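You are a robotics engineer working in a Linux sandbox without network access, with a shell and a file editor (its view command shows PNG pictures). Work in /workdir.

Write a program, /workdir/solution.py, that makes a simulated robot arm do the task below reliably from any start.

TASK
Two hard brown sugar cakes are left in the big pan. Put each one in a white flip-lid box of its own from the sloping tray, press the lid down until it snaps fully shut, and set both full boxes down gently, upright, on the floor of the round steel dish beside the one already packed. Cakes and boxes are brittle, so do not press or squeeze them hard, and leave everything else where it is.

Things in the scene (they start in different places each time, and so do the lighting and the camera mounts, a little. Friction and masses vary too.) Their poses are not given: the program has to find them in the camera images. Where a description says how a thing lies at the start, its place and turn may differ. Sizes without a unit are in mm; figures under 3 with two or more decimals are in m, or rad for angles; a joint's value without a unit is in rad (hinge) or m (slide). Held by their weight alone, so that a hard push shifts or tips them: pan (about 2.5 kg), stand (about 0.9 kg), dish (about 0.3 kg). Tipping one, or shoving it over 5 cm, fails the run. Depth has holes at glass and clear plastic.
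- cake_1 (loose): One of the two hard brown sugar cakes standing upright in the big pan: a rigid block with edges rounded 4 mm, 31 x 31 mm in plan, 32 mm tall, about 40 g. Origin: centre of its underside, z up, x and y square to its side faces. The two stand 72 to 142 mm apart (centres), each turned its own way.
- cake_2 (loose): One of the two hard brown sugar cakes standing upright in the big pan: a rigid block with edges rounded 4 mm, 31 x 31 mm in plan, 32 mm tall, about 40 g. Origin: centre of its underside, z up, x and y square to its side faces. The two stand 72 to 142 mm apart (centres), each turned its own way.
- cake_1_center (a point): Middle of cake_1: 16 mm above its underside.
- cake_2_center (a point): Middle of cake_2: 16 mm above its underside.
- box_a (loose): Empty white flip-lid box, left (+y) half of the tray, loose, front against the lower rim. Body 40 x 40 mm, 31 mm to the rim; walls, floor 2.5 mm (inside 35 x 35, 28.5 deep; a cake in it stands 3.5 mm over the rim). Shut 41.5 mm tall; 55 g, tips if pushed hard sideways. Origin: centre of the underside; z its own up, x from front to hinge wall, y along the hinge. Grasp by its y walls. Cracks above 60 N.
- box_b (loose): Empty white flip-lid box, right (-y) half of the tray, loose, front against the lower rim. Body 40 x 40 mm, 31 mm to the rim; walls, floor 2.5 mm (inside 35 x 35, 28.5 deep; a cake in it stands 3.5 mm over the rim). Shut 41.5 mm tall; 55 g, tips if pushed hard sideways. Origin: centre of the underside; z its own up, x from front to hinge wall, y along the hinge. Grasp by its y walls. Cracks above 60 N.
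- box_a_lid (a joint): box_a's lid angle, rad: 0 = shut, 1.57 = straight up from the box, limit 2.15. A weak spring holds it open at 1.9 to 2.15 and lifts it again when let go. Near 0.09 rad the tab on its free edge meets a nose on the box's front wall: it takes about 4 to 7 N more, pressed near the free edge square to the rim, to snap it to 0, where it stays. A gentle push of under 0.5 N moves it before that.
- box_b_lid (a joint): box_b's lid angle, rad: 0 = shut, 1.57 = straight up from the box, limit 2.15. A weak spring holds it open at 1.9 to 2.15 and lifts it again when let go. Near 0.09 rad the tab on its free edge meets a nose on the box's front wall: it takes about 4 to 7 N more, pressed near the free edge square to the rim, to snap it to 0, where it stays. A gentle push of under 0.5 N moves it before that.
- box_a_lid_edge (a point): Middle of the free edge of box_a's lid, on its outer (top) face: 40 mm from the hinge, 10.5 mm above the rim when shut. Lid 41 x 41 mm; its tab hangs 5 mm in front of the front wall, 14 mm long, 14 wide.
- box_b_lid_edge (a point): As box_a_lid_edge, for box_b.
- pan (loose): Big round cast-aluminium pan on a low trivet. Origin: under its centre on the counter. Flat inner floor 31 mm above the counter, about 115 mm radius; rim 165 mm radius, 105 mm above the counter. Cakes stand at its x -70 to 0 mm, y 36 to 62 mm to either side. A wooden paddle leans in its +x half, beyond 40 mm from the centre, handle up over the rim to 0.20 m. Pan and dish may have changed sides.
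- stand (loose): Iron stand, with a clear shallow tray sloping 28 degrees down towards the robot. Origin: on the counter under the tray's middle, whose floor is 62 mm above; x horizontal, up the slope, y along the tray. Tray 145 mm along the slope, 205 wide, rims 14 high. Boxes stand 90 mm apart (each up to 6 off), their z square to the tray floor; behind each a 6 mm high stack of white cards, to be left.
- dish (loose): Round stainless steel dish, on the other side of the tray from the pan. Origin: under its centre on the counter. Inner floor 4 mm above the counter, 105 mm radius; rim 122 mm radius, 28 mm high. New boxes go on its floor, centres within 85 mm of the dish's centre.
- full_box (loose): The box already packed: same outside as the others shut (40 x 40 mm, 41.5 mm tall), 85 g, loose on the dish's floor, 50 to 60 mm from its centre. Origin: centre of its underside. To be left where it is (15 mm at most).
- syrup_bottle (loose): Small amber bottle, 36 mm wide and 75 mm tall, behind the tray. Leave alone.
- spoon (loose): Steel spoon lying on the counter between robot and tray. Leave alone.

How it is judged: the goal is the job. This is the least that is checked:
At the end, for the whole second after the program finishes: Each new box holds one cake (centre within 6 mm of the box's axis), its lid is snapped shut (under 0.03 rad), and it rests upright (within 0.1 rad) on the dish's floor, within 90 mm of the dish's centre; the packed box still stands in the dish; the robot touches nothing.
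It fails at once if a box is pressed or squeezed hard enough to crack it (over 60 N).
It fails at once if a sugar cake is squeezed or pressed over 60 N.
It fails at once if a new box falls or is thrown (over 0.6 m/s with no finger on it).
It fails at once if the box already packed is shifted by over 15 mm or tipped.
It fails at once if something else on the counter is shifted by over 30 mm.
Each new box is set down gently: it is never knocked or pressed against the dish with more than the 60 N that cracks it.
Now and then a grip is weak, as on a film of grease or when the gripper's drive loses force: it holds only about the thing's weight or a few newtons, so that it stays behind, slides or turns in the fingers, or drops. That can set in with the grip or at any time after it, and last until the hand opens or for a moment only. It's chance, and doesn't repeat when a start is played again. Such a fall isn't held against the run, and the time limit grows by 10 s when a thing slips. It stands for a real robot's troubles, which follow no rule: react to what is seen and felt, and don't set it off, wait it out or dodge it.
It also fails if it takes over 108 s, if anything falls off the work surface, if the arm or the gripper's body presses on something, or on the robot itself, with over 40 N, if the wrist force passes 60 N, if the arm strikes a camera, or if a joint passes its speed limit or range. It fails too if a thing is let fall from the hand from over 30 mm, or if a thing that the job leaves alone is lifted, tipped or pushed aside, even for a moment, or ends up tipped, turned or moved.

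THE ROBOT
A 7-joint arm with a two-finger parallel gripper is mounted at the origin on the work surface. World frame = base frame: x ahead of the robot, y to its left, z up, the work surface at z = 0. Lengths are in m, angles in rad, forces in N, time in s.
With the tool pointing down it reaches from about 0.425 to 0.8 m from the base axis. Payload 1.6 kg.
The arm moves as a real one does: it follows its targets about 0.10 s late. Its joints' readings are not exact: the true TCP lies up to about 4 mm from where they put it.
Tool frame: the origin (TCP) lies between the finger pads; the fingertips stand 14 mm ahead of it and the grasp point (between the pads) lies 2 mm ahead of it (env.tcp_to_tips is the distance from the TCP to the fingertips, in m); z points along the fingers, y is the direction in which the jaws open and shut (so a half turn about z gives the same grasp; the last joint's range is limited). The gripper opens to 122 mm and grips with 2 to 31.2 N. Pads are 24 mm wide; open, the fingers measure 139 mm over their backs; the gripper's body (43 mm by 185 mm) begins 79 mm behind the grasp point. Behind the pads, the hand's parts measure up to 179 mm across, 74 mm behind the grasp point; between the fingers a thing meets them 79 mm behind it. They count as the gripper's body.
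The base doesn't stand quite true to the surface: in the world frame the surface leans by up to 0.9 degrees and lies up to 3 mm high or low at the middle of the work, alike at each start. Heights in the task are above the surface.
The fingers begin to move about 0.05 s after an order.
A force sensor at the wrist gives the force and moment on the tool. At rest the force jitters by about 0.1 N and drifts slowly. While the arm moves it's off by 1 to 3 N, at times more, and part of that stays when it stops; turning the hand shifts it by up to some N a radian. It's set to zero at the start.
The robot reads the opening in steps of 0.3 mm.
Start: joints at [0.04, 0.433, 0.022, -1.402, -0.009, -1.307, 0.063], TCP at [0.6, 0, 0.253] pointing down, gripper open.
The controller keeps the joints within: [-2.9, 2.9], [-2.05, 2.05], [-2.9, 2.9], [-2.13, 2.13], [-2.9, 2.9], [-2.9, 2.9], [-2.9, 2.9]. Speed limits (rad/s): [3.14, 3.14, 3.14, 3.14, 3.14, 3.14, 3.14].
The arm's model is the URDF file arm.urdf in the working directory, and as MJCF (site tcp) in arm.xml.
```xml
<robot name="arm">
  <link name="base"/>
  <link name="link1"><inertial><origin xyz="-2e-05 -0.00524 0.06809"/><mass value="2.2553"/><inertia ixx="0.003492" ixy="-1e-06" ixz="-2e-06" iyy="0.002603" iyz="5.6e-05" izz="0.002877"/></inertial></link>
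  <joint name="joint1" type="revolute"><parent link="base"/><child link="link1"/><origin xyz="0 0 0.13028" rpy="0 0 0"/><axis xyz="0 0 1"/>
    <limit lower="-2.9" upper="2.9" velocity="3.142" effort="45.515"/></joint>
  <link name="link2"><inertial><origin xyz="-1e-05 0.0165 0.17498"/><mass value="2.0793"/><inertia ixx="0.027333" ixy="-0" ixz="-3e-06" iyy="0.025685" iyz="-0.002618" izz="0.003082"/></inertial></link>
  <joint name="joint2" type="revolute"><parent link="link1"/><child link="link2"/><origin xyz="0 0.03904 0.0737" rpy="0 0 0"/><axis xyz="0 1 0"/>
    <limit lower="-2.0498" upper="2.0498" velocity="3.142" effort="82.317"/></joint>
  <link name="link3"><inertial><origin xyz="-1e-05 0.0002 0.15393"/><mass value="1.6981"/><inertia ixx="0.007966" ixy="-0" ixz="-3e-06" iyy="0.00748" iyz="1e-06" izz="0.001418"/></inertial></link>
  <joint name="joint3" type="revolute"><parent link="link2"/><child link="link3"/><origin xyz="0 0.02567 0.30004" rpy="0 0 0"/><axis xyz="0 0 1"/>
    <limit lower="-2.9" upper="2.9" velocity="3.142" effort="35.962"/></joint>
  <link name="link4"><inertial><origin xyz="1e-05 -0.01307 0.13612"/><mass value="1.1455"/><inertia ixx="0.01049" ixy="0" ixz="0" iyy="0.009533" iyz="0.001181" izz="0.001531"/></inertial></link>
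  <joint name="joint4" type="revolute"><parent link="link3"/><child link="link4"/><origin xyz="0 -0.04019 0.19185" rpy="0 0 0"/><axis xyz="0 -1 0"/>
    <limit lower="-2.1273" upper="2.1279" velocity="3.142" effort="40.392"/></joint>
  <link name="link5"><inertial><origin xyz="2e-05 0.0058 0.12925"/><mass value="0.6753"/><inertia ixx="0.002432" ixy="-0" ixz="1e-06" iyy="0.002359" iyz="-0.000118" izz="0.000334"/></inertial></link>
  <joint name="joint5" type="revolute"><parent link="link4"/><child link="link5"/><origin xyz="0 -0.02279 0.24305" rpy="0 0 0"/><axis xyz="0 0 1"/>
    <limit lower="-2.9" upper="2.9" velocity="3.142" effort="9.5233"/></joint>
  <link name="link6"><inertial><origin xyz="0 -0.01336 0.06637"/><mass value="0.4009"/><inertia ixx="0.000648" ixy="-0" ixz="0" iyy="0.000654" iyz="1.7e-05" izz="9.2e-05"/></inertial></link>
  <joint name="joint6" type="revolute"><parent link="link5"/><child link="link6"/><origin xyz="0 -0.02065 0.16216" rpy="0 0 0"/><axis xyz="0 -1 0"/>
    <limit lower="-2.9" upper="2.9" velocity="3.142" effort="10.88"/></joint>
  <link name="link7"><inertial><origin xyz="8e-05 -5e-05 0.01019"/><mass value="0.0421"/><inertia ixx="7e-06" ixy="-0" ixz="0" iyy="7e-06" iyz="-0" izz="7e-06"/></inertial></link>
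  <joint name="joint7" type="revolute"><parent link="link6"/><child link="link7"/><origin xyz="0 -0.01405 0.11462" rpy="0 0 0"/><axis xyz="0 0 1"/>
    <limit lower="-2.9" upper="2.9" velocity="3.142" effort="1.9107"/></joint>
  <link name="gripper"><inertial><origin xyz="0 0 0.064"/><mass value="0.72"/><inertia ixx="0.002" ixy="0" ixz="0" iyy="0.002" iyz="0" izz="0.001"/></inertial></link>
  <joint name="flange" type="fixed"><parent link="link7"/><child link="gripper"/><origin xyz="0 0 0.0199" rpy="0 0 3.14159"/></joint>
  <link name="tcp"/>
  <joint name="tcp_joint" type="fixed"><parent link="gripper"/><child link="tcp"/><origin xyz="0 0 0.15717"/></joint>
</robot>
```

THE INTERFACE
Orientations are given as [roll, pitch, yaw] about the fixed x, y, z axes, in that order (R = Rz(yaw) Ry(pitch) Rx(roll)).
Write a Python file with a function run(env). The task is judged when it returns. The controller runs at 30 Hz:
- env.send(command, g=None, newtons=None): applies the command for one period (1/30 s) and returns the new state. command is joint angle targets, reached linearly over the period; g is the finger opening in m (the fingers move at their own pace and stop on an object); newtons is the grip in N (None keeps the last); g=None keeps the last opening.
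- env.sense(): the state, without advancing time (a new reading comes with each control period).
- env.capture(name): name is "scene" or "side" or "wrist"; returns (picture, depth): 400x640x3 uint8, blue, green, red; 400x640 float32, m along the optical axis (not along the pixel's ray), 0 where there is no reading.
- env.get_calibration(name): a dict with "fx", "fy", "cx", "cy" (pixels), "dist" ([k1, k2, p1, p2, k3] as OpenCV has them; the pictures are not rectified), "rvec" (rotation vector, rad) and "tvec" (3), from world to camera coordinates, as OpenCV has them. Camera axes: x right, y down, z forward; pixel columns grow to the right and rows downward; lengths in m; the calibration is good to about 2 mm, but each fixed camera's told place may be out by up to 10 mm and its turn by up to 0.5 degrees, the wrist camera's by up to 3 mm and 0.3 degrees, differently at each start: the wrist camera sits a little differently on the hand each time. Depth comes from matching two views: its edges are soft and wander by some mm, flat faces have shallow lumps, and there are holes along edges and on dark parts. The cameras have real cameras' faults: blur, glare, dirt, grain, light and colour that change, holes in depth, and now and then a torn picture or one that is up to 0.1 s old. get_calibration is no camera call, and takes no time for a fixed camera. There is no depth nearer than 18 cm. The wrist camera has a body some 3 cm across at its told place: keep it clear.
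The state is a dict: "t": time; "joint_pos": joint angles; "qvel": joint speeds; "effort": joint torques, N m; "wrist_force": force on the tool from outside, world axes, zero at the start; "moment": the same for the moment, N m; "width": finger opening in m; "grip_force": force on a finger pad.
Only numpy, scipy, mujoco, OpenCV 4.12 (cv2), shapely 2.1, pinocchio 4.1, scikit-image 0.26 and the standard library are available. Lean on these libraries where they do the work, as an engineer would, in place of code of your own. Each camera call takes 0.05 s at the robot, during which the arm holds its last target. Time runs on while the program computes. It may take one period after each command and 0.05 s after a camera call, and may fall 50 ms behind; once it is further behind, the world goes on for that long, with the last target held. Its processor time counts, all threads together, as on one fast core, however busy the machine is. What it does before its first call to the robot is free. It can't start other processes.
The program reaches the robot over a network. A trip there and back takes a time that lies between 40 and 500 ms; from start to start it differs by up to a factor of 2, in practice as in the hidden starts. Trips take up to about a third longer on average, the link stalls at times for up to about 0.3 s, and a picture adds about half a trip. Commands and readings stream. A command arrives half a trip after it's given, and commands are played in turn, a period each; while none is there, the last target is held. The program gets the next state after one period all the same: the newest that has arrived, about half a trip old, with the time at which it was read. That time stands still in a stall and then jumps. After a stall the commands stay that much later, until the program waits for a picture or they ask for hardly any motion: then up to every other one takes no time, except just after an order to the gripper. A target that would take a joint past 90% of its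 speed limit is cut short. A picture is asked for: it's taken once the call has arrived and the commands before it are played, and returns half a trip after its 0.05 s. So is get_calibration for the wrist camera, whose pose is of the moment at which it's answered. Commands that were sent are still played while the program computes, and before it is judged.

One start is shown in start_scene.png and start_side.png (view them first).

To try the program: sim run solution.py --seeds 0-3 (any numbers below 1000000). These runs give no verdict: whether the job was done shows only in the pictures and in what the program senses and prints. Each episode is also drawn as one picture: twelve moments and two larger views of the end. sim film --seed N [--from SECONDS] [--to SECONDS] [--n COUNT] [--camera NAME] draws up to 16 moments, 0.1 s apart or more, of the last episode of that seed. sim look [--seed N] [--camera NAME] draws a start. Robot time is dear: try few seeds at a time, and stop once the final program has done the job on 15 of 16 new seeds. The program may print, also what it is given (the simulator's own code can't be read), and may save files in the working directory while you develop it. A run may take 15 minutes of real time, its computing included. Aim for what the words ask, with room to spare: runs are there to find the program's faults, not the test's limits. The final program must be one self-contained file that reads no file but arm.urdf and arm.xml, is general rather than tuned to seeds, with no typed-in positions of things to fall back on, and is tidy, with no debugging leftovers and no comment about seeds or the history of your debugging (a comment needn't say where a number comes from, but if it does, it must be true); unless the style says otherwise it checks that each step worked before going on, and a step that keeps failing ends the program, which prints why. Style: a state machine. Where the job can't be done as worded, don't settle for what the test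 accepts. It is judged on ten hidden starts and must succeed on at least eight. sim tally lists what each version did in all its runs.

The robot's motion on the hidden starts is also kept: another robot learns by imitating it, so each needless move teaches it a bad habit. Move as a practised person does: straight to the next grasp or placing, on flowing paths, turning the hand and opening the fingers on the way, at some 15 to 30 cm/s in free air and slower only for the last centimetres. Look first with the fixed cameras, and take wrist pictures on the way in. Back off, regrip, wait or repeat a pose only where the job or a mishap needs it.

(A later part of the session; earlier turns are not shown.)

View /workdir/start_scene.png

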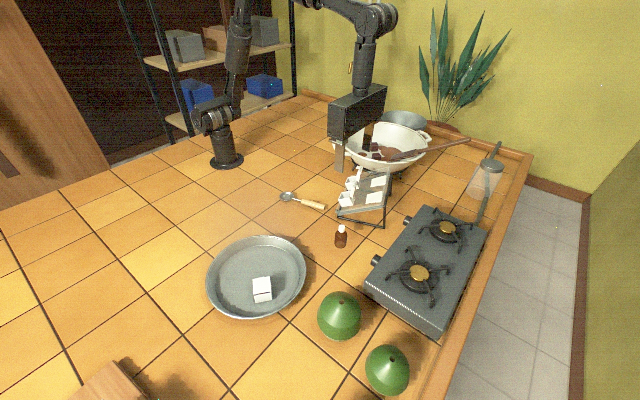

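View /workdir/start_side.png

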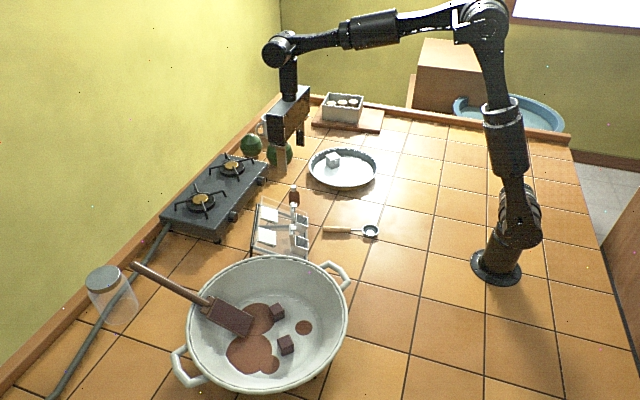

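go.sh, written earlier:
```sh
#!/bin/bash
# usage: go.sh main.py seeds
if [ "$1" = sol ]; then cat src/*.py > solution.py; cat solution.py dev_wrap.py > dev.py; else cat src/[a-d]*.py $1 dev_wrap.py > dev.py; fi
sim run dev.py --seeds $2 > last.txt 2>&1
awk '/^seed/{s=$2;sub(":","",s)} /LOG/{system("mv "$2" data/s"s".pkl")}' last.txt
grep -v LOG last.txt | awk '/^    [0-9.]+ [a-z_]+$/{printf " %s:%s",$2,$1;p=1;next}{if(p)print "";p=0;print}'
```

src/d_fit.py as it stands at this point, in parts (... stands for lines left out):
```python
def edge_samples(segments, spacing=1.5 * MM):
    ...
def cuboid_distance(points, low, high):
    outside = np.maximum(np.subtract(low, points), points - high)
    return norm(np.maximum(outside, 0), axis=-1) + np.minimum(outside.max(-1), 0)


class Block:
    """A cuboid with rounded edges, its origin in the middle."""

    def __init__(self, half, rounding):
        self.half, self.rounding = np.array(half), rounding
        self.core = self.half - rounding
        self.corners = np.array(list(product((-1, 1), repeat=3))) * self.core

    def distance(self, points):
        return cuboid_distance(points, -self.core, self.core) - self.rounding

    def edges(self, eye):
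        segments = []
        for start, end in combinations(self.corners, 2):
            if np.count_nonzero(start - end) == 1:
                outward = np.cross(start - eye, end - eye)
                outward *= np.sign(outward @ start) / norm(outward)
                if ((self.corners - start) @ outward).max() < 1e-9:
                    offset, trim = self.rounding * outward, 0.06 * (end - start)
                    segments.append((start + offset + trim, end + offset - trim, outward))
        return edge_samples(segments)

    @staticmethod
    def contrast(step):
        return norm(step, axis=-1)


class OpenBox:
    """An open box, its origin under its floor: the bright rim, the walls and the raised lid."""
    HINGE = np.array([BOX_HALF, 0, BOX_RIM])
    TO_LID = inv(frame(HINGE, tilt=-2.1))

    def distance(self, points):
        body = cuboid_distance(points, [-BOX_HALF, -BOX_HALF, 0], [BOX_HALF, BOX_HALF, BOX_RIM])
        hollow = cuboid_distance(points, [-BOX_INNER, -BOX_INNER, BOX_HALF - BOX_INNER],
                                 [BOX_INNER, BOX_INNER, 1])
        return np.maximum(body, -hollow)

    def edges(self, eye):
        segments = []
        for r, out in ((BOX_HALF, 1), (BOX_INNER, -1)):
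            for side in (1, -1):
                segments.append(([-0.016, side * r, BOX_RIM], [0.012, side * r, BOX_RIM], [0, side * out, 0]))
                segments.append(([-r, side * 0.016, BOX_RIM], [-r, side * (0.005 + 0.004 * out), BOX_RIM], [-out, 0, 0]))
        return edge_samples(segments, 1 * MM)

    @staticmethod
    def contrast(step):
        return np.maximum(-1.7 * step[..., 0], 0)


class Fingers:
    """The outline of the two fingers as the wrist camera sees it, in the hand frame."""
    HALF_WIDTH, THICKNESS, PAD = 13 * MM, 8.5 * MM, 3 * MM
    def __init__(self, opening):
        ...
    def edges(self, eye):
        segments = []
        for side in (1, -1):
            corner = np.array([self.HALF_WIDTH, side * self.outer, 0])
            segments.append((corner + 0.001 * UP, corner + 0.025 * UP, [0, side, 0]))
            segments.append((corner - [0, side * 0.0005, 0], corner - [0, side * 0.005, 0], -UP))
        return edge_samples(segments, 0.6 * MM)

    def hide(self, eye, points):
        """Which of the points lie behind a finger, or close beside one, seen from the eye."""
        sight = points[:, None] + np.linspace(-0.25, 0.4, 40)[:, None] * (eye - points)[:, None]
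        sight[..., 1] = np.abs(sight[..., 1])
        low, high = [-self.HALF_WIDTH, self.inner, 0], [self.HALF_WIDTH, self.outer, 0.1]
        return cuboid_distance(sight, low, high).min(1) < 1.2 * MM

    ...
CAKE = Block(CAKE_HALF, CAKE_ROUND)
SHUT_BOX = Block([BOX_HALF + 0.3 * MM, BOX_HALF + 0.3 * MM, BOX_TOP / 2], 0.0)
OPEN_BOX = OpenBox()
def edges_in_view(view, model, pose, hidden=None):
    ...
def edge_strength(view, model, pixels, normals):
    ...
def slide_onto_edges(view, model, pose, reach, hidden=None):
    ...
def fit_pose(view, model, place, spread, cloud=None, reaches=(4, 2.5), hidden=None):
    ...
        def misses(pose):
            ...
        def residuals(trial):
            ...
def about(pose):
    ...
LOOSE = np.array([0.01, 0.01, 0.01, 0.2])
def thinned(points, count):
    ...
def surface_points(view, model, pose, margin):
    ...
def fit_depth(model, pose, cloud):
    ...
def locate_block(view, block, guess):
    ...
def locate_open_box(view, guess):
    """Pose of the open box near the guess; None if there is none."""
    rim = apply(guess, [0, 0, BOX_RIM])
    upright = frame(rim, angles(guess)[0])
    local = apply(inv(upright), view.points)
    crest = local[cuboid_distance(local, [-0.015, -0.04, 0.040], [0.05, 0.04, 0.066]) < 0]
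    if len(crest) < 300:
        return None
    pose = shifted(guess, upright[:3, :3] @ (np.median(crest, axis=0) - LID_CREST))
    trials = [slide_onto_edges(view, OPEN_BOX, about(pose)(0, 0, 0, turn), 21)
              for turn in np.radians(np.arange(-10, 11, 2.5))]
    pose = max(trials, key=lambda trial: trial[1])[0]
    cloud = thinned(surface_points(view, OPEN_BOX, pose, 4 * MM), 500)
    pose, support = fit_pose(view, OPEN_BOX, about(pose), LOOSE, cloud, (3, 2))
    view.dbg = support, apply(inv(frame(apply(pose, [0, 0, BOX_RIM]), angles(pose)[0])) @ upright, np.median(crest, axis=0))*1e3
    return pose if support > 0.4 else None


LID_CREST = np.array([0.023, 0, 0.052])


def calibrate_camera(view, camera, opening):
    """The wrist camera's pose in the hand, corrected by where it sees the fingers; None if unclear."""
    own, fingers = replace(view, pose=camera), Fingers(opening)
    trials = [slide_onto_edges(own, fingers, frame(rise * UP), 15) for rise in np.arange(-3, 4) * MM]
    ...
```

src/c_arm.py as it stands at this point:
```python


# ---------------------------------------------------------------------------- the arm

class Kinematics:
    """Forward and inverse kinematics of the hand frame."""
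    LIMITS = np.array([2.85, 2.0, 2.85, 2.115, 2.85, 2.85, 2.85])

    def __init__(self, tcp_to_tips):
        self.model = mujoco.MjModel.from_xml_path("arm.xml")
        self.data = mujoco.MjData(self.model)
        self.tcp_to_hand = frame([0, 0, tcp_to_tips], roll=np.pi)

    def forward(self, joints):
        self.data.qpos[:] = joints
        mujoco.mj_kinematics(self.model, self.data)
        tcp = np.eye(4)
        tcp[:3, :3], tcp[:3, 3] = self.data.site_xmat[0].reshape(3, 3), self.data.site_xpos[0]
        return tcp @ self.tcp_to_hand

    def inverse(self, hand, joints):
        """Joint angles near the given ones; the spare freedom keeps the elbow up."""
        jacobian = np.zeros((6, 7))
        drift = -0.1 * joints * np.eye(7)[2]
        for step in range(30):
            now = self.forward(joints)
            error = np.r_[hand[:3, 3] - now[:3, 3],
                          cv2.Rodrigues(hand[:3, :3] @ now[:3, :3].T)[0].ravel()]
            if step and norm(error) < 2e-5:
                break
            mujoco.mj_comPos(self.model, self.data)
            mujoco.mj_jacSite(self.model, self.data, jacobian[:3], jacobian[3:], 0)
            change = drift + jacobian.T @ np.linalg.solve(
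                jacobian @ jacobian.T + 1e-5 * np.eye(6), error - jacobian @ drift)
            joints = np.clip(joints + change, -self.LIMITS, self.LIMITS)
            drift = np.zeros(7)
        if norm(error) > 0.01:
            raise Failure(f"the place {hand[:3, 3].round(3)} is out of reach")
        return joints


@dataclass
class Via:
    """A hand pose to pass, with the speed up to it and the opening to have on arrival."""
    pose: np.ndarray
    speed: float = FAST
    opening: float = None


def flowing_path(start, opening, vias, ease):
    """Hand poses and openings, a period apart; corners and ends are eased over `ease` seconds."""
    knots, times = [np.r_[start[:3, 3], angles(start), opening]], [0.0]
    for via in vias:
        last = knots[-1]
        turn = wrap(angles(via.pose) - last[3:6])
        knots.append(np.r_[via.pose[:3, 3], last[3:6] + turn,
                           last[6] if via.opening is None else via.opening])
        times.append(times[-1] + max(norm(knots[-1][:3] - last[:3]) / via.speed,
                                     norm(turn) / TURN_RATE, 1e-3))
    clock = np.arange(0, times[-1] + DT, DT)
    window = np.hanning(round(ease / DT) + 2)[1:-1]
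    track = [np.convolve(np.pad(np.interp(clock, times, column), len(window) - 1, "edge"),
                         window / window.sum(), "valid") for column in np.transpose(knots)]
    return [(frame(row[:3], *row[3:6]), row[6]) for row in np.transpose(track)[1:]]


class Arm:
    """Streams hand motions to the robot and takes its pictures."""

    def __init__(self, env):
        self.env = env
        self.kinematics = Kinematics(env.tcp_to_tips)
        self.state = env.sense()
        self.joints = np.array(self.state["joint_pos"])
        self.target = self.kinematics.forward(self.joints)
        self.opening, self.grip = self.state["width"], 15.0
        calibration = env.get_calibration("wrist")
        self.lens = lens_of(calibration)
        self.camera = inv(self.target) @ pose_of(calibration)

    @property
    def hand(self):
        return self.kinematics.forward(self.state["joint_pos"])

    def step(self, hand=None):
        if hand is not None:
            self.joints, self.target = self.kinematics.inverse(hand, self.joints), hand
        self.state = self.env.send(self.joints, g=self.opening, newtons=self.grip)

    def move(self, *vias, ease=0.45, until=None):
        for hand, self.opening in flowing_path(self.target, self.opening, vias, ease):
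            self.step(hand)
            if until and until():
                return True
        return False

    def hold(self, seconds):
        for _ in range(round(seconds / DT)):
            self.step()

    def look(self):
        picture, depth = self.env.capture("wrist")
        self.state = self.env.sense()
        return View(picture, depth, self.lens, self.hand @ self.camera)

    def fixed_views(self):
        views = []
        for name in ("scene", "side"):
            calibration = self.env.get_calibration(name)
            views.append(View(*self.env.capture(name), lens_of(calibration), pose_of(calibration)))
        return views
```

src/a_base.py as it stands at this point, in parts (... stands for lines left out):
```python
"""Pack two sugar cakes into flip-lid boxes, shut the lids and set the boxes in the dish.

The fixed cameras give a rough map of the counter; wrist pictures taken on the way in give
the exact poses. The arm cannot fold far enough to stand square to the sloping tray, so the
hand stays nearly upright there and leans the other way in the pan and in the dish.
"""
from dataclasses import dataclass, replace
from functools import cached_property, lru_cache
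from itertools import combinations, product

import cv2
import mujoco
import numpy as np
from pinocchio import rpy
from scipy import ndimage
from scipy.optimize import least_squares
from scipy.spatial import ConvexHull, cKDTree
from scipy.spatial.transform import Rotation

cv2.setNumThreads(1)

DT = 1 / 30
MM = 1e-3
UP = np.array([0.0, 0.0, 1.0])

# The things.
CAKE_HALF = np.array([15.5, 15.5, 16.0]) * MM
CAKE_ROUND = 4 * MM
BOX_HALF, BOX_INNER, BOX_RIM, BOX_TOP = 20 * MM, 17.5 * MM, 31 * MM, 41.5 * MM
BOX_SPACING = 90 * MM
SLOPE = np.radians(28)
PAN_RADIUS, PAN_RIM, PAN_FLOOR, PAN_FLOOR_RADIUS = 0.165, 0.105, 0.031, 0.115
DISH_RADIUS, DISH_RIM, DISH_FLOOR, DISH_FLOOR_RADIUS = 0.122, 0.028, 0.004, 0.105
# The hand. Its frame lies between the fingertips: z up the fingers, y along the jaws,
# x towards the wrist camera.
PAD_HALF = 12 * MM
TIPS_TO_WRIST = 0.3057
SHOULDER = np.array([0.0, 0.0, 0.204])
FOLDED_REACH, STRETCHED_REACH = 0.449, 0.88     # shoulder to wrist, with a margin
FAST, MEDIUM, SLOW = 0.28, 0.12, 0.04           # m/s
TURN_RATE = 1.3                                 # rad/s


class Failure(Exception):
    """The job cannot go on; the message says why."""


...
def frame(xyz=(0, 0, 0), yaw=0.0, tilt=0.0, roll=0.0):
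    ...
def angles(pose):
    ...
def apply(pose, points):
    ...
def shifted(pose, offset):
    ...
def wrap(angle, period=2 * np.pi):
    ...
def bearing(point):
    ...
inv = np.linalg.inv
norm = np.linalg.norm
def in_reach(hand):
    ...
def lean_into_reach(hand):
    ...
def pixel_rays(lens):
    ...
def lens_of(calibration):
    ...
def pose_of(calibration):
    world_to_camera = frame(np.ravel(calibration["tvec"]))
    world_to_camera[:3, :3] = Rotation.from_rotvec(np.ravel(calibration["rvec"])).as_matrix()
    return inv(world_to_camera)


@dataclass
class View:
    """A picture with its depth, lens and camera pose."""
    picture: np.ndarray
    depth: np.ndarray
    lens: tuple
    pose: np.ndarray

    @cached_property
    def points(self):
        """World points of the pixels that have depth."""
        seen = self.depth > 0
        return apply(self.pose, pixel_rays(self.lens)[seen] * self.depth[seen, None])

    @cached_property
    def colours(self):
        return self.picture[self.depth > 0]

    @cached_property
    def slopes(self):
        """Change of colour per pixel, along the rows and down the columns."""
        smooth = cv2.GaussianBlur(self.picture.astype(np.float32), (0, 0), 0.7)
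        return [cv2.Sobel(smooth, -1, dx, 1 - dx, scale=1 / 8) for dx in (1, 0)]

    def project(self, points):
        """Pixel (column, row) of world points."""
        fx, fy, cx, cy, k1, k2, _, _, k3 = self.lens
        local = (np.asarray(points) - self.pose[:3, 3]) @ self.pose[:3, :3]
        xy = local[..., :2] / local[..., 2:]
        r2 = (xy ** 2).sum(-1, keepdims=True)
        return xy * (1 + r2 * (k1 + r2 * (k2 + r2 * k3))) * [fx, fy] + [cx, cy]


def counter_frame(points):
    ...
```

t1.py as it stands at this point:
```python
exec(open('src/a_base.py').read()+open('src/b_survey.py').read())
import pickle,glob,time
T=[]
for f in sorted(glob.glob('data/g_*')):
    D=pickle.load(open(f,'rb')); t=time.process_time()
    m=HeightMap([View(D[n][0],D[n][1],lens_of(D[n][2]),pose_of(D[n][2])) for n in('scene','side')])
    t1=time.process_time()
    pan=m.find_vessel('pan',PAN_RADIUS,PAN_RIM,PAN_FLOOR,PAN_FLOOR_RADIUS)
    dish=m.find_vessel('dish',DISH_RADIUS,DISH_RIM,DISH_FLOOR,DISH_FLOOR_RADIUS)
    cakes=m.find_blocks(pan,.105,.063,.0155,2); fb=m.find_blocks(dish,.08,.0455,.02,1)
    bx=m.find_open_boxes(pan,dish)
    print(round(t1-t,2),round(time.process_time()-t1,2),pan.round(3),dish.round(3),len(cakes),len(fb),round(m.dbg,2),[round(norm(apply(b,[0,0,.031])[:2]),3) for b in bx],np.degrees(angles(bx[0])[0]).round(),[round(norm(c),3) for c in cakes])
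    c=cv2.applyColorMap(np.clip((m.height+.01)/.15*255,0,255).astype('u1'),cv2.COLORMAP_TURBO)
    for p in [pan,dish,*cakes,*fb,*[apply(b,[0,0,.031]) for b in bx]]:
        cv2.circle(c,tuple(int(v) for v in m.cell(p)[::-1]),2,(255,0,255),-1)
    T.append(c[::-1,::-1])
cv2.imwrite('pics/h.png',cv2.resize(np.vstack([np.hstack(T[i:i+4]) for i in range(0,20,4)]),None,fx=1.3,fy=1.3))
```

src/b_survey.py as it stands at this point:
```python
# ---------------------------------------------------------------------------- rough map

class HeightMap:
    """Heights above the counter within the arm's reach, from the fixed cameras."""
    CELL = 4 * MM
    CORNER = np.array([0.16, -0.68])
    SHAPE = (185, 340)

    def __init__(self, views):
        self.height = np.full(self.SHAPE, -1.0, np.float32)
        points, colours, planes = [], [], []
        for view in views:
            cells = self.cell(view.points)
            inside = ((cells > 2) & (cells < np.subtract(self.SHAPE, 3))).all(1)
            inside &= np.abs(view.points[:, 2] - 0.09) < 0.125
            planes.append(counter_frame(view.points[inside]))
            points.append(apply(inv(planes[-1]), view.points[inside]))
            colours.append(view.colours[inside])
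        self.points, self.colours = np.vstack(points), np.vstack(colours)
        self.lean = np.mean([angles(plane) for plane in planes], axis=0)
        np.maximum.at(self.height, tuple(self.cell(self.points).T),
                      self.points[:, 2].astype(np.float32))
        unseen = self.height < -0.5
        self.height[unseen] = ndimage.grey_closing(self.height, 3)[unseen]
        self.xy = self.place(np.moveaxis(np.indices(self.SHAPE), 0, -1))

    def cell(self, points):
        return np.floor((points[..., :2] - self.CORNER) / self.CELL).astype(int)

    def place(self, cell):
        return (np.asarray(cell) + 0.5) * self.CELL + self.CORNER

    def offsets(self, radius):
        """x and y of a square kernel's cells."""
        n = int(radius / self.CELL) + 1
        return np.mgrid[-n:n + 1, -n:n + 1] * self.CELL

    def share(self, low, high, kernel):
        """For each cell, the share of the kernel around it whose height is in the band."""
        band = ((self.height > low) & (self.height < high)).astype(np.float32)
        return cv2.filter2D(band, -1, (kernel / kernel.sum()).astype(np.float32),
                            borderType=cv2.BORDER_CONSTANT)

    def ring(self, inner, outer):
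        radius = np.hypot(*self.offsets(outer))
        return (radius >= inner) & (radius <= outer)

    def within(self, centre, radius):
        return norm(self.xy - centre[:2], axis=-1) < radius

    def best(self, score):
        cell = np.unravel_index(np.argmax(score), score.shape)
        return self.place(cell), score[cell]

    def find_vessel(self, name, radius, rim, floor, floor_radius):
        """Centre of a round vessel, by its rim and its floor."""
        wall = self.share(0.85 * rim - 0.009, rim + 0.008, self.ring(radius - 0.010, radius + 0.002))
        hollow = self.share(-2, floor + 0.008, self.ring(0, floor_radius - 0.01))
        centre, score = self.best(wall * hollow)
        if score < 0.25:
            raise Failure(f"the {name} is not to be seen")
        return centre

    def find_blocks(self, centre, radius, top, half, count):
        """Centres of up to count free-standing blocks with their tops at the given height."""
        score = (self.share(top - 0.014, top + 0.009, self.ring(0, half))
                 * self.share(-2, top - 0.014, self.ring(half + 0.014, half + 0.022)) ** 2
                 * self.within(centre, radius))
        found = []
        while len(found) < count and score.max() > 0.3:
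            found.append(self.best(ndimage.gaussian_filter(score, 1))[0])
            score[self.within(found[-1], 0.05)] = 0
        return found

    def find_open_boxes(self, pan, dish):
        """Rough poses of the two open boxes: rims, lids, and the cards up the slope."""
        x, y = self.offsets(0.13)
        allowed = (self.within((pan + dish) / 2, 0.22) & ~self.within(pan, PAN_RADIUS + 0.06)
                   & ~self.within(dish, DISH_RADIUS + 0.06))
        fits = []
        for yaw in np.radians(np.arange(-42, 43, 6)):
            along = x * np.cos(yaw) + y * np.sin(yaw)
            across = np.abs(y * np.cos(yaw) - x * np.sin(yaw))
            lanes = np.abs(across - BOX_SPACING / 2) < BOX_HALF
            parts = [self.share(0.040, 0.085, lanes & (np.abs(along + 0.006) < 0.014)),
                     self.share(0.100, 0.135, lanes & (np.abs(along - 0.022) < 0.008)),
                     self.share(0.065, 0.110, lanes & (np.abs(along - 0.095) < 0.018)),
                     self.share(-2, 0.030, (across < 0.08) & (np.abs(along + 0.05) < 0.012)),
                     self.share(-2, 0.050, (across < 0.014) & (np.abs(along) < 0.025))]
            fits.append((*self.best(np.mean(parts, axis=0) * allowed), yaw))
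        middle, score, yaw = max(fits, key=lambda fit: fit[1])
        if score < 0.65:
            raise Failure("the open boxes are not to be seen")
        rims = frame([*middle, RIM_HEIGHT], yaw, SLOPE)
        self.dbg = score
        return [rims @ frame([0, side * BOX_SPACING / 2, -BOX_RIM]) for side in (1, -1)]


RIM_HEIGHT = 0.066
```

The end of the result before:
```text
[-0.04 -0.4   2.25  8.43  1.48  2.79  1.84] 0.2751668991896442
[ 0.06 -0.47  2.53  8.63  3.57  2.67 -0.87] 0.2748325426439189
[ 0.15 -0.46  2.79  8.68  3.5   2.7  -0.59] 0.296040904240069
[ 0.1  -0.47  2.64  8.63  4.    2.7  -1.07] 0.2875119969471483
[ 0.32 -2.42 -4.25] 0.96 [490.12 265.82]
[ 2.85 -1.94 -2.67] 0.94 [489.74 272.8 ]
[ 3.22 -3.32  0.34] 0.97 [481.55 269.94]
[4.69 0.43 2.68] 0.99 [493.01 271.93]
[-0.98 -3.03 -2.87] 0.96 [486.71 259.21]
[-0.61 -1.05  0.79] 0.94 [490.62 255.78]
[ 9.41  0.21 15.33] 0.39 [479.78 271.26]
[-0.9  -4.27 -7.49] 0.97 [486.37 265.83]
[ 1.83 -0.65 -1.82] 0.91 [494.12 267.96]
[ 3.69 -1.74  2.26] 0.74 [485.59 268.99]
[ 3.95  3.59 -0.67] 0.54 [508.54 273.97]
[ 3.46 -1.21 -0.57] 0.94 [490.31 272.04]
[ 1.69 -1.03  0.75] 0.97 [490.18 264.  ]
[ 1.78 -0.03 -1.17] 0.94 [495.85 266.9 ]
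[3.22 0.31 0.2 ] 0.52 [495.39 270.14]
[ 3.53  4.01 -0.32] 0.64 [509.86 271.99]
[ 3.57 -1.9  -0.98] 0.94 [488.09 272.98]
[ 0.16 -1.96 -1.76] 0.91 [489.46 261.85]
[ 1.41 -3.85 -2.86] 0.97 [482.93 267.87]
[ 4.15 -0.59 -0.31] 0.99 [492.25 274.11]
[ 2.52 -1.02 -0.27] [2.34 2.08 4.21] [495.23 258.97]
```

```bash
cd /workdir; cat > t6.py <<'E'
exec(open('u.py').read())
D=load('x5');W=D['W'];cam=shifted(D['cam'],[-.002,0,0]);ims=[]
for k,side in ((2,1),(1,1),(7,1),(3,1),(2,-1),(1,-1),(7,-1),(3,-1),(5,-1),(6,-1)):
    v=replace(W[k],pose=cam);w=W[k].st['width']
    z,y=np.mgrid[-4:66:.1,-3:13:.1]*MM
    px=v.project(np.stack([0*z+.012,side*(w/2+y),z],-1)).astype('f4')
    im=cv2.remap(v.picture,px,None,cv2.INTER_CUBIC);g=norm(np.gradient(cv2.GaussianBlur(im.astype('f4'),(0,0),1,sigmaY=8),axis=1),axis=-1)
    print(k,side,w,'outer',np.array([(g[r,105:145].argmax()+105)/10-3 for r in (60,120,180,240,300,360,420)]),'inner',np.array([(g[r,52:80].argmax()+52)/10-3 for r in (60,120,180,240,300,360,420)]))
    im=((im/255.)**.6*255).astype('u1');im[::10,[30,60,115]]=(0,255,0);im[40,::5]=(0,255,0);ims.append(im)
tile(ims,10,'a.png')
E
python t6.py
```

View /workdir/pics/a.png

```text
2 1 0.000349 outer [8.3 8.5 8.7 8.8 8.9 9.  9.2] inner [2.7 2.5 3.2 3.3 3.3 3.2 3.2]
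1 1 0.031061000000000002 outer [8.2 8.3 8.8 8.6 8.8 8.8 9. ] inner [2.4 2.3 2.2 2.2 2.2 2.3 2.2]
7 1 0.060028000000000005 outer [8.8 8.9 9.  9.2 9.3 9.4 9.5] inner [2.8 2.5 2.7 2.7 2.8 2.6 2.7]
3 1 0.060028000000000005 outer [8.  8.2 8.3 8.4 8.6 8.7 8.9] inner [2.2 2.2 2.9 2.2 2.8 2.9 2.7]
2 -1 0.000349 outer [ 8.2  8.7  8.5  9.9 10.4 10.9 11.4] inner [2.7 2.6 2.6 2.6 2.6 2.6 2.6]
1 -1 0.031061000000000002 outer [7.9 8.  8.1 8.3 8.4 8.5 8.7] inner [2.5 2.4 2.5 2.3 2.3 2.4 2.3]
7 -1 0.060028000000000005 outer [8.4 8.6 8.4 8.7 8.8 9.  9.1] inner [2.9 2.9 3.  3.  2.9 2.8 2.6]
3 -1 0.060028000000000005 outer [7.6 8.7 7.6 8.  7.8 7.9 8.3] inner [2.5 2.3 2.3 2.3 2.3 2.2 2.2]
5 -1 0.121801 outer [7.5 7.5 7.7 7.8 8.1 8.1 8.2] inner [2.2 2.3 2.2 2.2 2.3 2.2 2.2]
6 -1 0.121801 outer [ 7.5  7.5  7.6 11.3  8.   8.1  8.2] inner [2.2 2.4 2.3 2.3 2.3 2.2 2.2]
```

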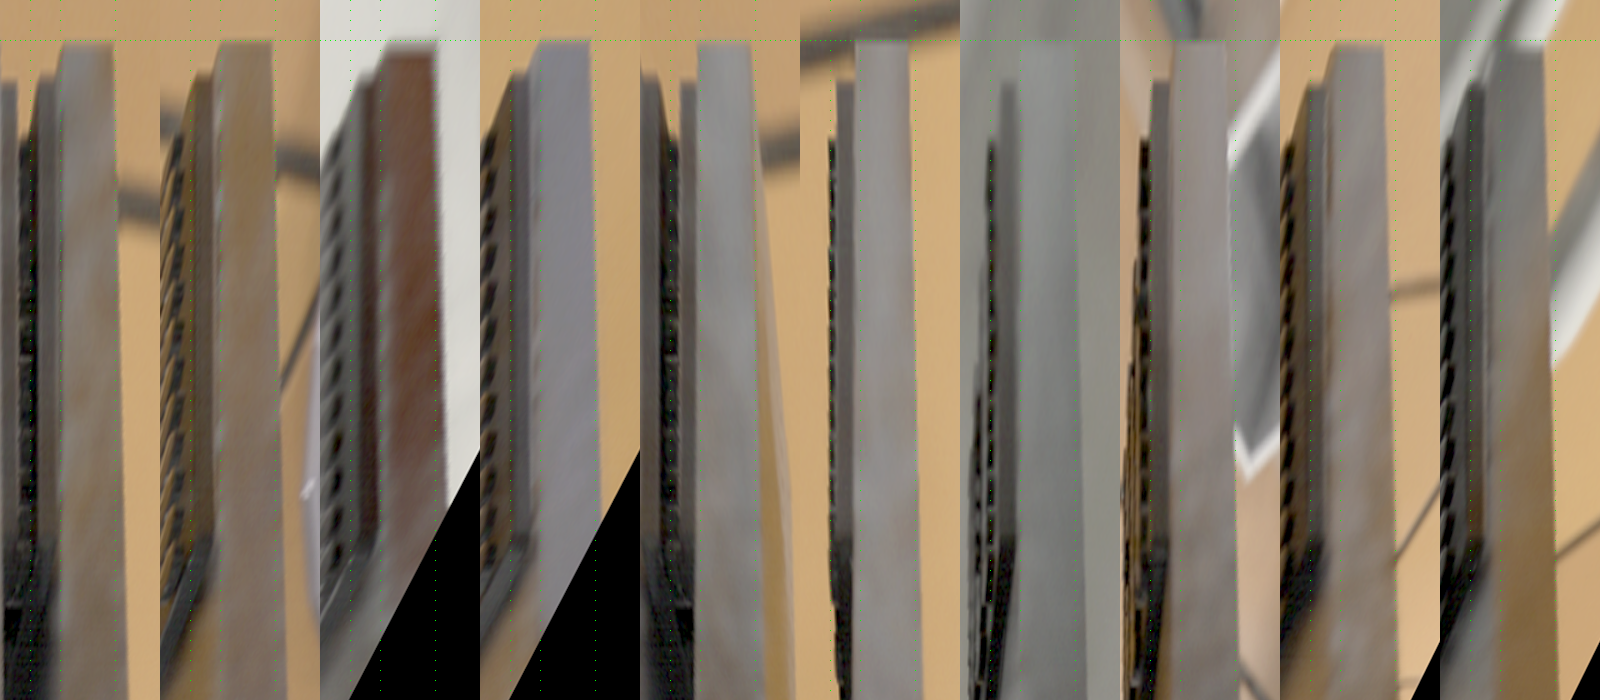

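```bash
cd /workdir; cat > ed.py <<'E'
def sub(f,a,b,n=1):
    s=open('src/'+f).read(); assert a in s,(f,a); open('src/'+f,'w').write(s.replace(a,b) if n==0 else s.replace(a,b,n))
def between(f,a,b,new):
    s=open('src/'+f).read(); i=s.index(a); j=len(s) if b is None else s.index(b,i); open('src/'+f,'w').write(s[:i]+new+s[j:])
E
python - <<'E'
from ed import *
between('d_fit.py','    HALF_WIDTH, THICK','    def hide','''    THICKNESS, PAD, TAPER = 8 * MM, 2.5 * MM, 0.023

    def __init__(self, opening):
        self.inner, self.outer = opening / 2, opening / 2 + self.THICKNESS

    def edges(self, eye):
        segments = []
        for side in (1, -1):
            out = np.array([0, side, 0])
            back, seam = [[PAD_HALF, 0, 0] + y * out for y in (self.outer, self.inner + self.PAD)]
            segments += [(back + MM * UP, back + 0.035 * (UP + self.TAPER * out), out),
                         (seam + 0.005 * UP, seam + 0.020 * UP, -out),
                         *[(seam + 0.5 * MM * out, back - 0.5 * MM * out, -UP)] * 2]
        return edge_samples(segments, 0.6 * MM)

''')
sub('d_fit.py','self.HALF_WIDTH','PAD_HALF',0)
sub('d_fit.py','[0.023, 0, 0.052]','[0.023, 0, 0.0503]')
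between('c_arm.py','    def move(','    def fixed_views','''    def move(self, *vias, ease=0.5, until=None):
        """Flow through the vias. Brakes and returns True as soon as until() holds."""
        path = flowing_path(self.target, self.opening, vias, ease)
        at, rate, stopped = 0.0, 1.0, False
        while at < len(path) - 1 and rate > 0:
            at += rate
            row = [np.interp(at, np.arange(len(path)), column) for column in path.T]
            speed = norm(row[:3] - self.target[:3, 3]) / DT
            self.opening = row[6]
            self.step(frame(row[:3], *row[3:6]))
            stopped = stopped or bool(until and until())
            if stopped:
                rate -= rate * BRAKING * DT / max(speed, 1e-6)
        return stopped

    def hold(self, seconds, until=None):
        """Keep still for so long, or until until() holds; returns whether it did."""
        for _ in range(round(seconds / DT)):
            if until and until():
                return True
            self.step()
        return False

    def at_rest(self, speed=0.008):
        ahead = self.kinematics.forward(self.state["joint_pos"] + 0.1 * self.state["qvel"])
        return (norm((ahead - self.hand)[:3, 3]) / 0.1 < speed
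                and norm((self.target - self.hand)[:3, 3]) < 0.002 + 0.15 * speed)

    def look(self, speed=0.008):
        """A wrist picture, taken as soon as the hand has slowed to the given speed."""
        self.hold(1.0, lambda: self.at_rest(speed))
        before = self.state["joint_pos"]
        picture, depth = self.env.capture("wrist")
        self.state = self.env.sense()
        hand = self.kinematics.forward(0.4 * before + 0.6 * self.state["joint_pos"])
        return View(picture, depth, self.lens, hand @ self.camera)

''')
sub('c_arm.py','''    return [(frame(row[:3], *row[3:6]), row[6]) for row in np.transpose(track)[1:]]''','    return np.transpose(track)')
sub('c_arm.py','"""Hand poses and openings, a period apart;','"""Rows of position, angles and opening, a period apart;')
sub('c_arm.py','''    def step(''','''    @property
    def force(self):
        return np.array(self.state["wrist_force"])

    def step(''')
sub('a_base.py','TURN_RATE = 1.3 ','BRAKING = 1.2                                   # m/s^2\nTURN_RATE = 1.3 ')
between('a_base.py','    @cached_property\n    def points','    @cached_property\n    def slopes','''    @cached_property
    def sampled(self):
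        """Mask of the pixels with depth that are used."""
        mask = np.zeros(self.depth.shape, bool)
        mask[::self.stride, ::self.stride] = True
        return mask & (self.depth > 0) & (self.depth < 1.9)

    @cached_property
    def points(self):
        return apply(self.pose, pixel_rays(self.lens)[self.sampled] * self.depth[self.sampled, None])

    @cached_property
    def colours(self):
        return self.picture[self.sampled]

''')
sub('a_base.py','    pose: np.ndarray\n','    pose: np.ndarray\n    stride: int = 2\n')
sub('c_arm.py','pose_of(calibration)))\n        return views','pose_of(calibration), 1))\n        return views')
sub('d_fit.py','len(crest) < 300','len(crest) < 100')
sub('b_survey.py','''    def find_vessel(''','''    @cached_property
    def skyline(self):
        """The heights without stray points, widened by the fixed cameras' uncertainty."""
        return ndimage.maximum_filter(ndimage.median_filter(self.height, 3), 7).clip(0)

    def height_at(self, points):
        cells = np.clip(self.cell(points), 0, np.subtract(self.SHAPE, 1))
        return self.skyline[cells[..., 0], cells[..., 1]]

    def level(self, xyz, yaw=0.0):
        """A pose that lies flat on the slightly leaning counter."""
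        return frame(xyz, *self.lean) @ frame(yaw=yaw)

    def find_vessel(''')
sub('b_survey.py','rims = frame([*middle, RIM_HEIGHT], yaw, SLOPE)','rims = self.level([*middle, RIM_HEIGHT], yaw) @ frame(tilt=SLOPE)')
E
cat > src/e_job.py <<'E'


# ---------------------------------------------------------------------------- planning

TRAY_TILT = np.radians(12)      # the hand's tilt at the tray where the reach allows it
CAKE_GRIP, BOX_GRIP = 12.0, 15.0
CAKE_OPENING, BOX_OPENING = 0.052, 0.058
BODY_POINTS = np.array(         # the undersides of the gripper's body and of the wrist camera
    [[x, y, 0.086] for x in (-0.022, 0.022) for y in np.linspace(-0.093, 0.093, 13)]
    + [[x, y, 0.134] for x in (0.05, 0.086) for y in (-0.04, -0.022, -0.004)])


def tray_tilt(box):
    """The hand's tilt for work in this box: as near to its axis as the elbow allows."""
    for tilt in np.arange(TRAY_TILT, -0.3, -0.01):
        if in_reach(box @ frame([-0.012, 0, 0.020], tilt=tilt - SLOPE)):
            return tilt
    raise Failure("a box is out of reach")


def cake_grasp(cake, lean):
    """The hand on the top 10 mm of the cake, so that the rest can enter a box."""
    return cake @ frame([-0.004 * np.sin(lean), 0, CAKE_HALF[2] - 0.010], tilt=-lean)


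def fingertip_corners(hand):
    return apply(hand, [[-PAD_HALF, 0, 0], [PAD_HALF, 0, 0]])


def upright_at(box, point):
    """A level frame at a point of the box, with x up the slope."""
    return frame(apply(box, point), angles(box)[0])


# ---------------------------------------------------------------------------- the job

class Job:
    ATTEMPTS = dict(survey=2, next_box=3, find_cake=4, grasp_cake=4, carry_cake=4, insert_cake=4, check_cake=4, shut_lid=3,
                    grasp_box=4, carry_box=4, set_box_down=3, finish=2)

    def __init__(self, env):
        self.arm = Arm(env)
        self.visits = Counter()

    def run(self):
        state = self.survey
        while state:
            self.visits[state.__name__] += 1
            if self.visits[state.__name__] > self.ATTEMPTS[state.__name__]:
                raise Failure(f"step {state.__name__} keeps failing")
            state = state()

    def headroom(self, hand):
        points = apply(hand, BODY_POINTS)
        return (points[:, 2] - self.map.height_at(points)).min()

    def travel(self, goal, opening=None, first=(), hang=0.0, until=None):
        """Go to the goal in one arc that clears what stands between, with `hang` below the fingertips."""
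        start = first[-1].pose if first else self.arm.target
        a, b = start[:3, 3], goal[:3, 3]
        share = np.linspace(0, 1, 31)
        line = a + share[:, None] * (b - a)
        around = np.array(list(product((-0.02, 0, 0.02), (-0.02, 0, 0.02), [0])))
        floor = self.map.height_at(line[:, None] + around).max(1) + hang + 0.025
        outline = MultiPoint([(0, a[2]), (1, b[2]), *zip(share, floor), (0, -1), (1, -1)]).convex_hull
        turn = wrap(angles(goal) - angles(start))
        vias = [Via(lean_into_reach(frame([*(a + s * (b - a))[:2], z], *angles(start) + s * turn)))
                for s, z in sorted(set(outline.exterior.coords)) if z > -1]
        if opening is not None:
            vias[min(1, len(vias) - 1)].opening = opening
        return self.arm.move(*first, *vias, Via(goal), ease=0.75, until=until)

    def close_on(self, width, grip):
        arm = self.arm
        arm.opening, arm.grip = 0.0, grip
        arm.hold(1.5, lambda: arm.state["width"] < width - 0.004 or
                 (arm.state["grip_force"] > 0.5 * grip and arm.state["width"] < width + 0.003))
        return abs(arm.state["width"] - width) < 0.004

    def in_hand(self, view, block):
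        own, fingers = replace(view, pose=self.arm.camera), Fingers(self.arm.state["width"])
        pose, support = fit_pose(own, block, lambda x, y, z, t: frame([x, y, z], tilt=t) @ self.held,
                                 np.array([0.001, 0.001, 0.0005, 0.02]), reaches=(8, 4, 2), hidden=fingers.hide)
        print(' held', ((pose - self.held)[:3, 3] * 1e3).round(1), np.degrees(angles(pose) - angles(self.held)).round(1), round(support, 2), self.arm.state["width"])
        return pose

    def survey(self):
        self.map = HeightMap(self.arm.fixed_views())
        self.pan = self.map.find_vessel("pan", PAN_RADIUS, PAN_RIM, PAN_FLOOR, PAN_FLOOR_RADIUS)
        self.dish = self.map.find_vessel("dish", DISH_RADIUS, DISH_RIM, DISH_FLOOR, DISH_FLOOR_RADIUS)
        cakes = self.map.find_blocks(self.pan, 0.105, PAN_FLOOR + 2 * CAKE_HALF[2], CAKE_HALF[0], 2)
        packed = self.map.find_blocks(self.dish, 0.08, DISH_FLOOR + BOX_TOP, BOX_HALF, 1)
        self.cakes = [self.map.level([*xy, PAN_FLOOR + CAKE_HALF[2]], bearing(xy) / 2)
                      for xy in sorted(cakes, key=lambda xy: norm(xy - self.dish))]
        self.boxes = sorted(self.map.find_open_boxes(self.pan, self.dish), key=lambda box: norm(box[:2, 3] - self.dish))
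        away = frame([*self.dish, DISH_FLOOR], bearing(self.dish - packed[0]))
        self.spots = sorted(apply(away, [[0.028, 0.042, 0], [0.028, -0.042, 0]]), key=lambda spot: -norm(spot[:2] - self.pan))
        self.calibrated = False
        self.leave = ()
        return self.next_box

    def next_box(self):
        if not self.boxes:
            return self.finish
        self.visits.clear()
        self.cake, self.box, self.spot = self.cakes.pop(0), self.boxes.pop(0), self.spots.pop(0)
        self.tilt = tray_tilt(self.box)
        return self.find_cake

    def find_cake(self):
        arm = self.arm
        above = cake_grasp(self.cake, SLOPE - self.tilt) @ frame([-0.005, 0, 0.105])
        self.travel(above, CAKE_OPENING, self.leave)
        self.leave = ()
        view = arm.look()
        if not self.calibrated:
            camera = calibrate_camera(view, arm.camera, arm.state["width"])
            if camera is not None:
                print(' cam', ((camera - arm.camera)[:3, 3] * 1e3).round(1), round(view.dbg, 2))
                view = replace(view, pose=view.pose @ inv(arm.camera) @ camera)
                arm.camera = camera
        cake = locate_block(view, CAKE, self.cake)
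        if cake is None:
            raise Failure("no cake")
        self.cake = cake
        return self.grasp_cake

    def grasp_cake(self):
        arm = self.arm
        options = []
        for quarter in range(4):
            cake = self.cake @ frame(yaw=quarter * np.pi / 2)
            hand = cake_grasp(cake, SLOPE - self.tilt)
            turn = abs(wrap(angles(hand)[0] - bearing(hand[:3, 3]) / 2))
            if in_reach(hand) and turn < 2:
                options.append((turn + 150 * max(0, 0.015 - self.headroom(hand)), cake, hand))
        _, cake, hand = min(options, key=lambda option: option[0])
        print(' headroom', round(self.headroom(hand), 3), np.degrees(angles(hand)).round())
        arm.move(Via(hand @ frame([0, 0, 0.035]), 0.2), Via(hand @ frame([0, 0, 0.008]), MEDIUM), Via(hand, SLOW), ease=0.4)
        if not self.close_on(2 * CAKE_HALF[1], CAKE_GRIP):
            raise Failure("missed cake")
        self.held = inv(arm.hand) @ cake
        self.held = frame(self.held[:3, 3] * [1, 0, 1], tilt=angles(self.held)[1])
        return self.carry_cake

    def carry_cake(self):
        arm = self.arm
        above = lean_into_reach(upright_at(self.box, [0, 0, BOX_RIM]) @ frame([-0.05, 0, 0.11], tilt=self.tilt))
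        lift = Via(shifted(arm.target, 0.03 * UP), 0.2)
        if self.travel(above, first=[lift], hang=0.03, until=lambda: arm.state["width"] < 0.026):
            raise Failure("cake lost")
        view = arm.look()
        box = locate_open_box(view, self.box)
        if box is None:
            raise Failure("no box")
        print(' box', ((box - self.box)[:3, 3] * 1e3).round(1), view.dbg)
        self.box = box
        self.held = self.in_hand(view, CAKE)
        return self.insert_cake

    def insert_cake(self):
        arm = self.arm
        axis = self.box[:3, 2]
        hand = inv(self.held)
        hand = self.box @ shifted(hand, (BOX_RIM + 0.002 - fingertip_corners(hand)[:, 2].min()) * UP)
        rest = arm.force
        blocked = arm.move(Via(shifted(hand, 0.045 * axis), 0.18), Via(shifted(hand, 0.028 * axis), 0.08), Via(hand, SLOW), ease=0.4,
                           until=lambda: (arm.force - rest) @ axis > 6)
        blocked = blocked or arm.hold(0.6, lambda: arm.at_rest(0.02)) and (arm.force - rest) @ axis > 6
        print(' insert', (arm.force - rest).round(1), ((arm.hand - hand)[:3, 3] * 1e3).round(1))
        if blocked:
            raise Failure("blocked")
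        arm.opening = 0.046
        arm.hold(0.15)
        return self.check_cake

    def at_lid(self, x, z):
        return lean_into_reach(upright_at(self.box, OpenBox.HINGE) @ frame([x, 0, z], tilt=self.tilt))

    def check_cake(self):
        arm = self.arm
        arm.move(Via(self.at_lid(-0.032, 0.055), 0.2), ease=0.35)
        view = arm.look(0.03)
        local = apply(inv(self.box), view.points)
        top = local[cuboid_distance(local, [-0.012, -0.011, 0], [0.004, 0.011, 0.07]) < 0, 2]
        print(' top', len(top), (np.percentile(top, [10, 50, 90]) * 1e3).round(1))
        if abs(np.median(top) - 0.0345) > 0.005:
            raise Failure("not seated")
        return self.shut_lid

    def shut_lid(self):
        arm = self.arm
        axis = self.box[:3, 2]
        press = self.at_lid(-0.047, -0.008)
        press = shifted(press, apply(self.box, [-0.013, 0, BOX_TOP]) - fingertip_corners(press)[1])
        rest = arm.force
        arm.move(Via(self.at_lid(0.0, 0.066), 0.18, 0.015), Via(self.at_lid(0.036, 0.060), 0.18, 0.0), Via(self.at_lid(0.040, 0.030), 0.15),
                 Via(self.at_lid(-0.018, 0.029), MEDIUM), Via(self.at_lid(-0.042, 0.018), MEDIUM),
                 Via(shifted(press, 0.007 * axis), 0.07), Via(shifted(press, -0.0015 * axis), 0.02), ease=0.3,
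                 until=lambda: (arm.force - rest) @ axis > 15)
        arm.hold(0.6, lambda: (arm.force - rest) @ axis > 15)
        print(' press', (arm.force - rest).round(1), ((arm.hand - press)[:3, 3] @ self.box[:3, :3] * 1e3).round(1))
        self.press = press
        arm.move(Via(shifted(press, 0.008 * axis), 0.08), Via(self.at_lid(-0.034, 0.042), 0.15, BOX_OPENING), ease=0.3)
        view = arm.look(0.02)
        shut = locate_block(view, SHUT_BOX, self.box @ frame(BOX_TOP / 2 * UP))
        if shut is None:
            raise Failure("not shut")
        print(' shut', ((inv(self.box) @ shut)[:3, 3] * 1e3).round(1), round(view.dbg, 2))
        turn = angles(inv(self.box) @ shut)[0]
        self.shut = shut @ frame(yaw=wrap(turn, np.pi / 2) - turn)
        return self.grasp_box

    def grasp_box(self):
        arm = self.arm
        hand = self.shut @ frame([0, 0, 0.007], tilt=self.tilt - SLOPE) @ frame([0, 0, -0.014])
        arm.move(Via(hand @ frame([0, 0, 0.03]), 0.15), Via(hand, 0.08), ease=0.35)
        if not self.close_on(2 * BOX_HALF, BOX_GRIP):
            raise Failure("missed box")
        self.held = inv(arm.hand) @ self.shut
        self.held = frame(self.held[:3, 3] * [1, 0, 1], tilt=angles(self.held)[1])
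        return self.carry_box

    def carry_box(self):
        arm = self.arm
        options = []
        for turn in np.radians(np.arange(-60, 61, 15)):
            seat = self.map.level(self.spot + BOX_TOP / 2 * UP, bearing(self.spot) / 2 + turn)
            hand = seat @ inv(self.held)
            if in_reach(hand):
                options.append((abs(turn) + 150 * max(0, 0.025 - self.headroom(hand)), seat, hand))
        _, self.seat, hand = min(options, key=lambda option: option[0])
        lift = Via(shifted(arm.target, 0.015 * (UP + self.box[:3, 2])), 0.15)
        if self.travel(shifted(hand, 0.05 * UP), first=[lift], hang=0.025, until=lambda: arm.state["width"] < 0.035):
            raise Failure("box lost")
        view = arm.look(0.02)
        self.held = self.in_hand(view, SHUT_BOX)
        local = apply(inv(self.seat), view.points)
        floor = local[(norm(view.points[:, :2] - self.dish, axis=1) < 0.085) & (np.abs(local[:, 2] + BOX_TOP / 2) < 0.012), 2]
        print(' floor', len(floor), (np.percentile(floor + BOX_TOP / 2, [10, 50, 90]) * 1e3).round(1))
        self.seat = shifted(self.seat, (np.median(floor) + BOX_TOP / 2) * UP)
        return self.set_box_down

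    def set_box_down(self):
        arm = self.arm
        hand = self.seat @ inv(self.held)
        rest = arm.force
        arm.move(Via(shifted(hand, 0.008 * UP), MEDIUM), Via(shifted(hand, 0.002 * UP), 0.025), Via(shifted(hand, -0.005 * UP), 0.008), ease=0.3,
                 until=lambda: (arm.force - rest)[2] > 3 and arm.hand[2, 3] < hand[2, 3] + 0.006)
        print(' down', (arm.force - rest).round(1), ((arm.hand - hand)[:3, 3] * 1e3).round(1))
        arm.opening = BOX_OPENING
        arm.hold(0.2)
        self.leave = [Via(shifted(arm.target, 0.05 * UP), 0.2)]
        return self.next_box

    def finish(self):
        self.arm.move(Via(shifted(self.arm.target, 0.12 * UP)))
        self.arm.look(0.03)


def run(env):
    try:
        Job(env).run()
    except Failure as failure:
        print(f"Stopped: {failure}")
E
python - <<'E'
from ed import *
sub('a_base.py','from dataclasses','from collections import Counter\nfrom dataclasses')
sub('a_base.py','import Rotation\n','import Rotation\nfrom shapely import MultiPoint\n')
E
time ./go.sh sol 0-1
```

```text
seed 0: ran (13.06 s, 0.56 s of it while the program computed)
  peaks (forces smoothed over 0.04 s; joint_speed as a share of its limit): {'wrist_N': 13.78, 'joint_speed': 0.27}
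  printed:
 survey:0.1 next_box:1.1 find_cake:1.1
     cam [ 2.1 -0.1 -2.1] 0.91
 grasp_cake:4.3
     headroom 0.058 [ 60. -16.   0.]
 carry_cake:6.1
     box [ 3.5 -0.5  3. ] (np.float64(0.6688311688311688), array([23.72115058,  0.28353894, 47.15012069]))
     held [-5.2  1.5 -7.3] [ 0.  -1.4 -0. ] 0.72 0.031061000000000002
 insert_cake:9.4
     insert [-2.8 -1.5  8.7] [-3.9 -2.   7.1]
    Stopped: blocked
    END t=11.0
seed 1: ran (48.21 s, 0.6 s of it while the program computed)
  peaks (forces smoothed over 0.04 s; joint_speed as a share of its limit): {'wrist_N': 5.95, 'joint_speed': 0.24}
  printed:
 survey:0.1 next_box:1.0 find_cake:1.0
     cam [ 1.6 -3.1 -1.4] 1.0
 grasp_cake:4.0
     headroom 0.015 [-13. -22.   0.]
 carry_cake:5.5
     box [-3.   6.  -0.8] (np.float64(1.0), array([24.19352292, -0.98717437, 50.00268863]))
     held [-2.4  0.7 -2.4] [ 0.   0.3 -0. ] 1.0 0.031061000000000002
 insert_cake:8.3
     insert [-0.6 -0.1 -0.8] [-1.2 -0.   0.7]
 check_cake:10.1
     top 498 [33.4 34.1 34.9]
 shut_lid:11.2
     press [-2.4  0.6  4.1] [-1.5  0.4 -1.1]
     shut [-2.1 -0.2 18.4] 0.9
 grasp_box:15.2 carry_box:16.6
     held [-0.4  0.7 -1.4] [ 0.  -0.2 -0. ] 0.98 0.040484000000000006
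     floor 26991 [-2.8 -2.  -1.2]
 set_box_down:19.9
     down [ 0.1 -0.   3.6] [ 0.1  0.  -3.1]
 next_box:21.9 find_cake:21.9
     cam [-0.   0.1 -0.3] 0.88
 grasp_cake:27.0
     headroom 0.009 [-38. -23.   0.]
 carry_cake:28.5
     box [-1.3  1.7 -0.9] (np.float64(1.0), array([23.80014718, -0.37265103, 49.74715605]))
     held [-3.6  0.5 -2.1] [ 0.   0.1 -0. ] 0.92 0.031061000000000002
 insert_cake:31.3
     insert [-0.9  0.3 -0.1] [-1.3  0.1  0.5]
 check_cake:33.2
     top 480 [33.4 34.  34.7]
 shut_lid:34.3
     press [-2.2  0.7  5.3] [-1.3  0.2 -0.9]
     shut [-2.  -0.2 18.4] 0.91
 grasp_box:38.3 carry_box:39.8
     held [-0.7  0.6 -1.4] [ 0.  -0.1 -0. ] 1.0 0.040484000000000006
     floor 18338 [-2.8 -2.  -1. ]
 set_box_down:43.1
     down [1.3 0.6 3. ] [ 0.2 -0.  -3.1]
 next_box:45.0 finish:45.0
    END t=46.4
seed 0 drawn, picture: /workdir/pics/film_23_0.png
seed 1 drawn, picture: /workdir/pics/film_23_1.png
2 run

real	1m4.842s
user	0m0.062s
sys	0m0.006s
```

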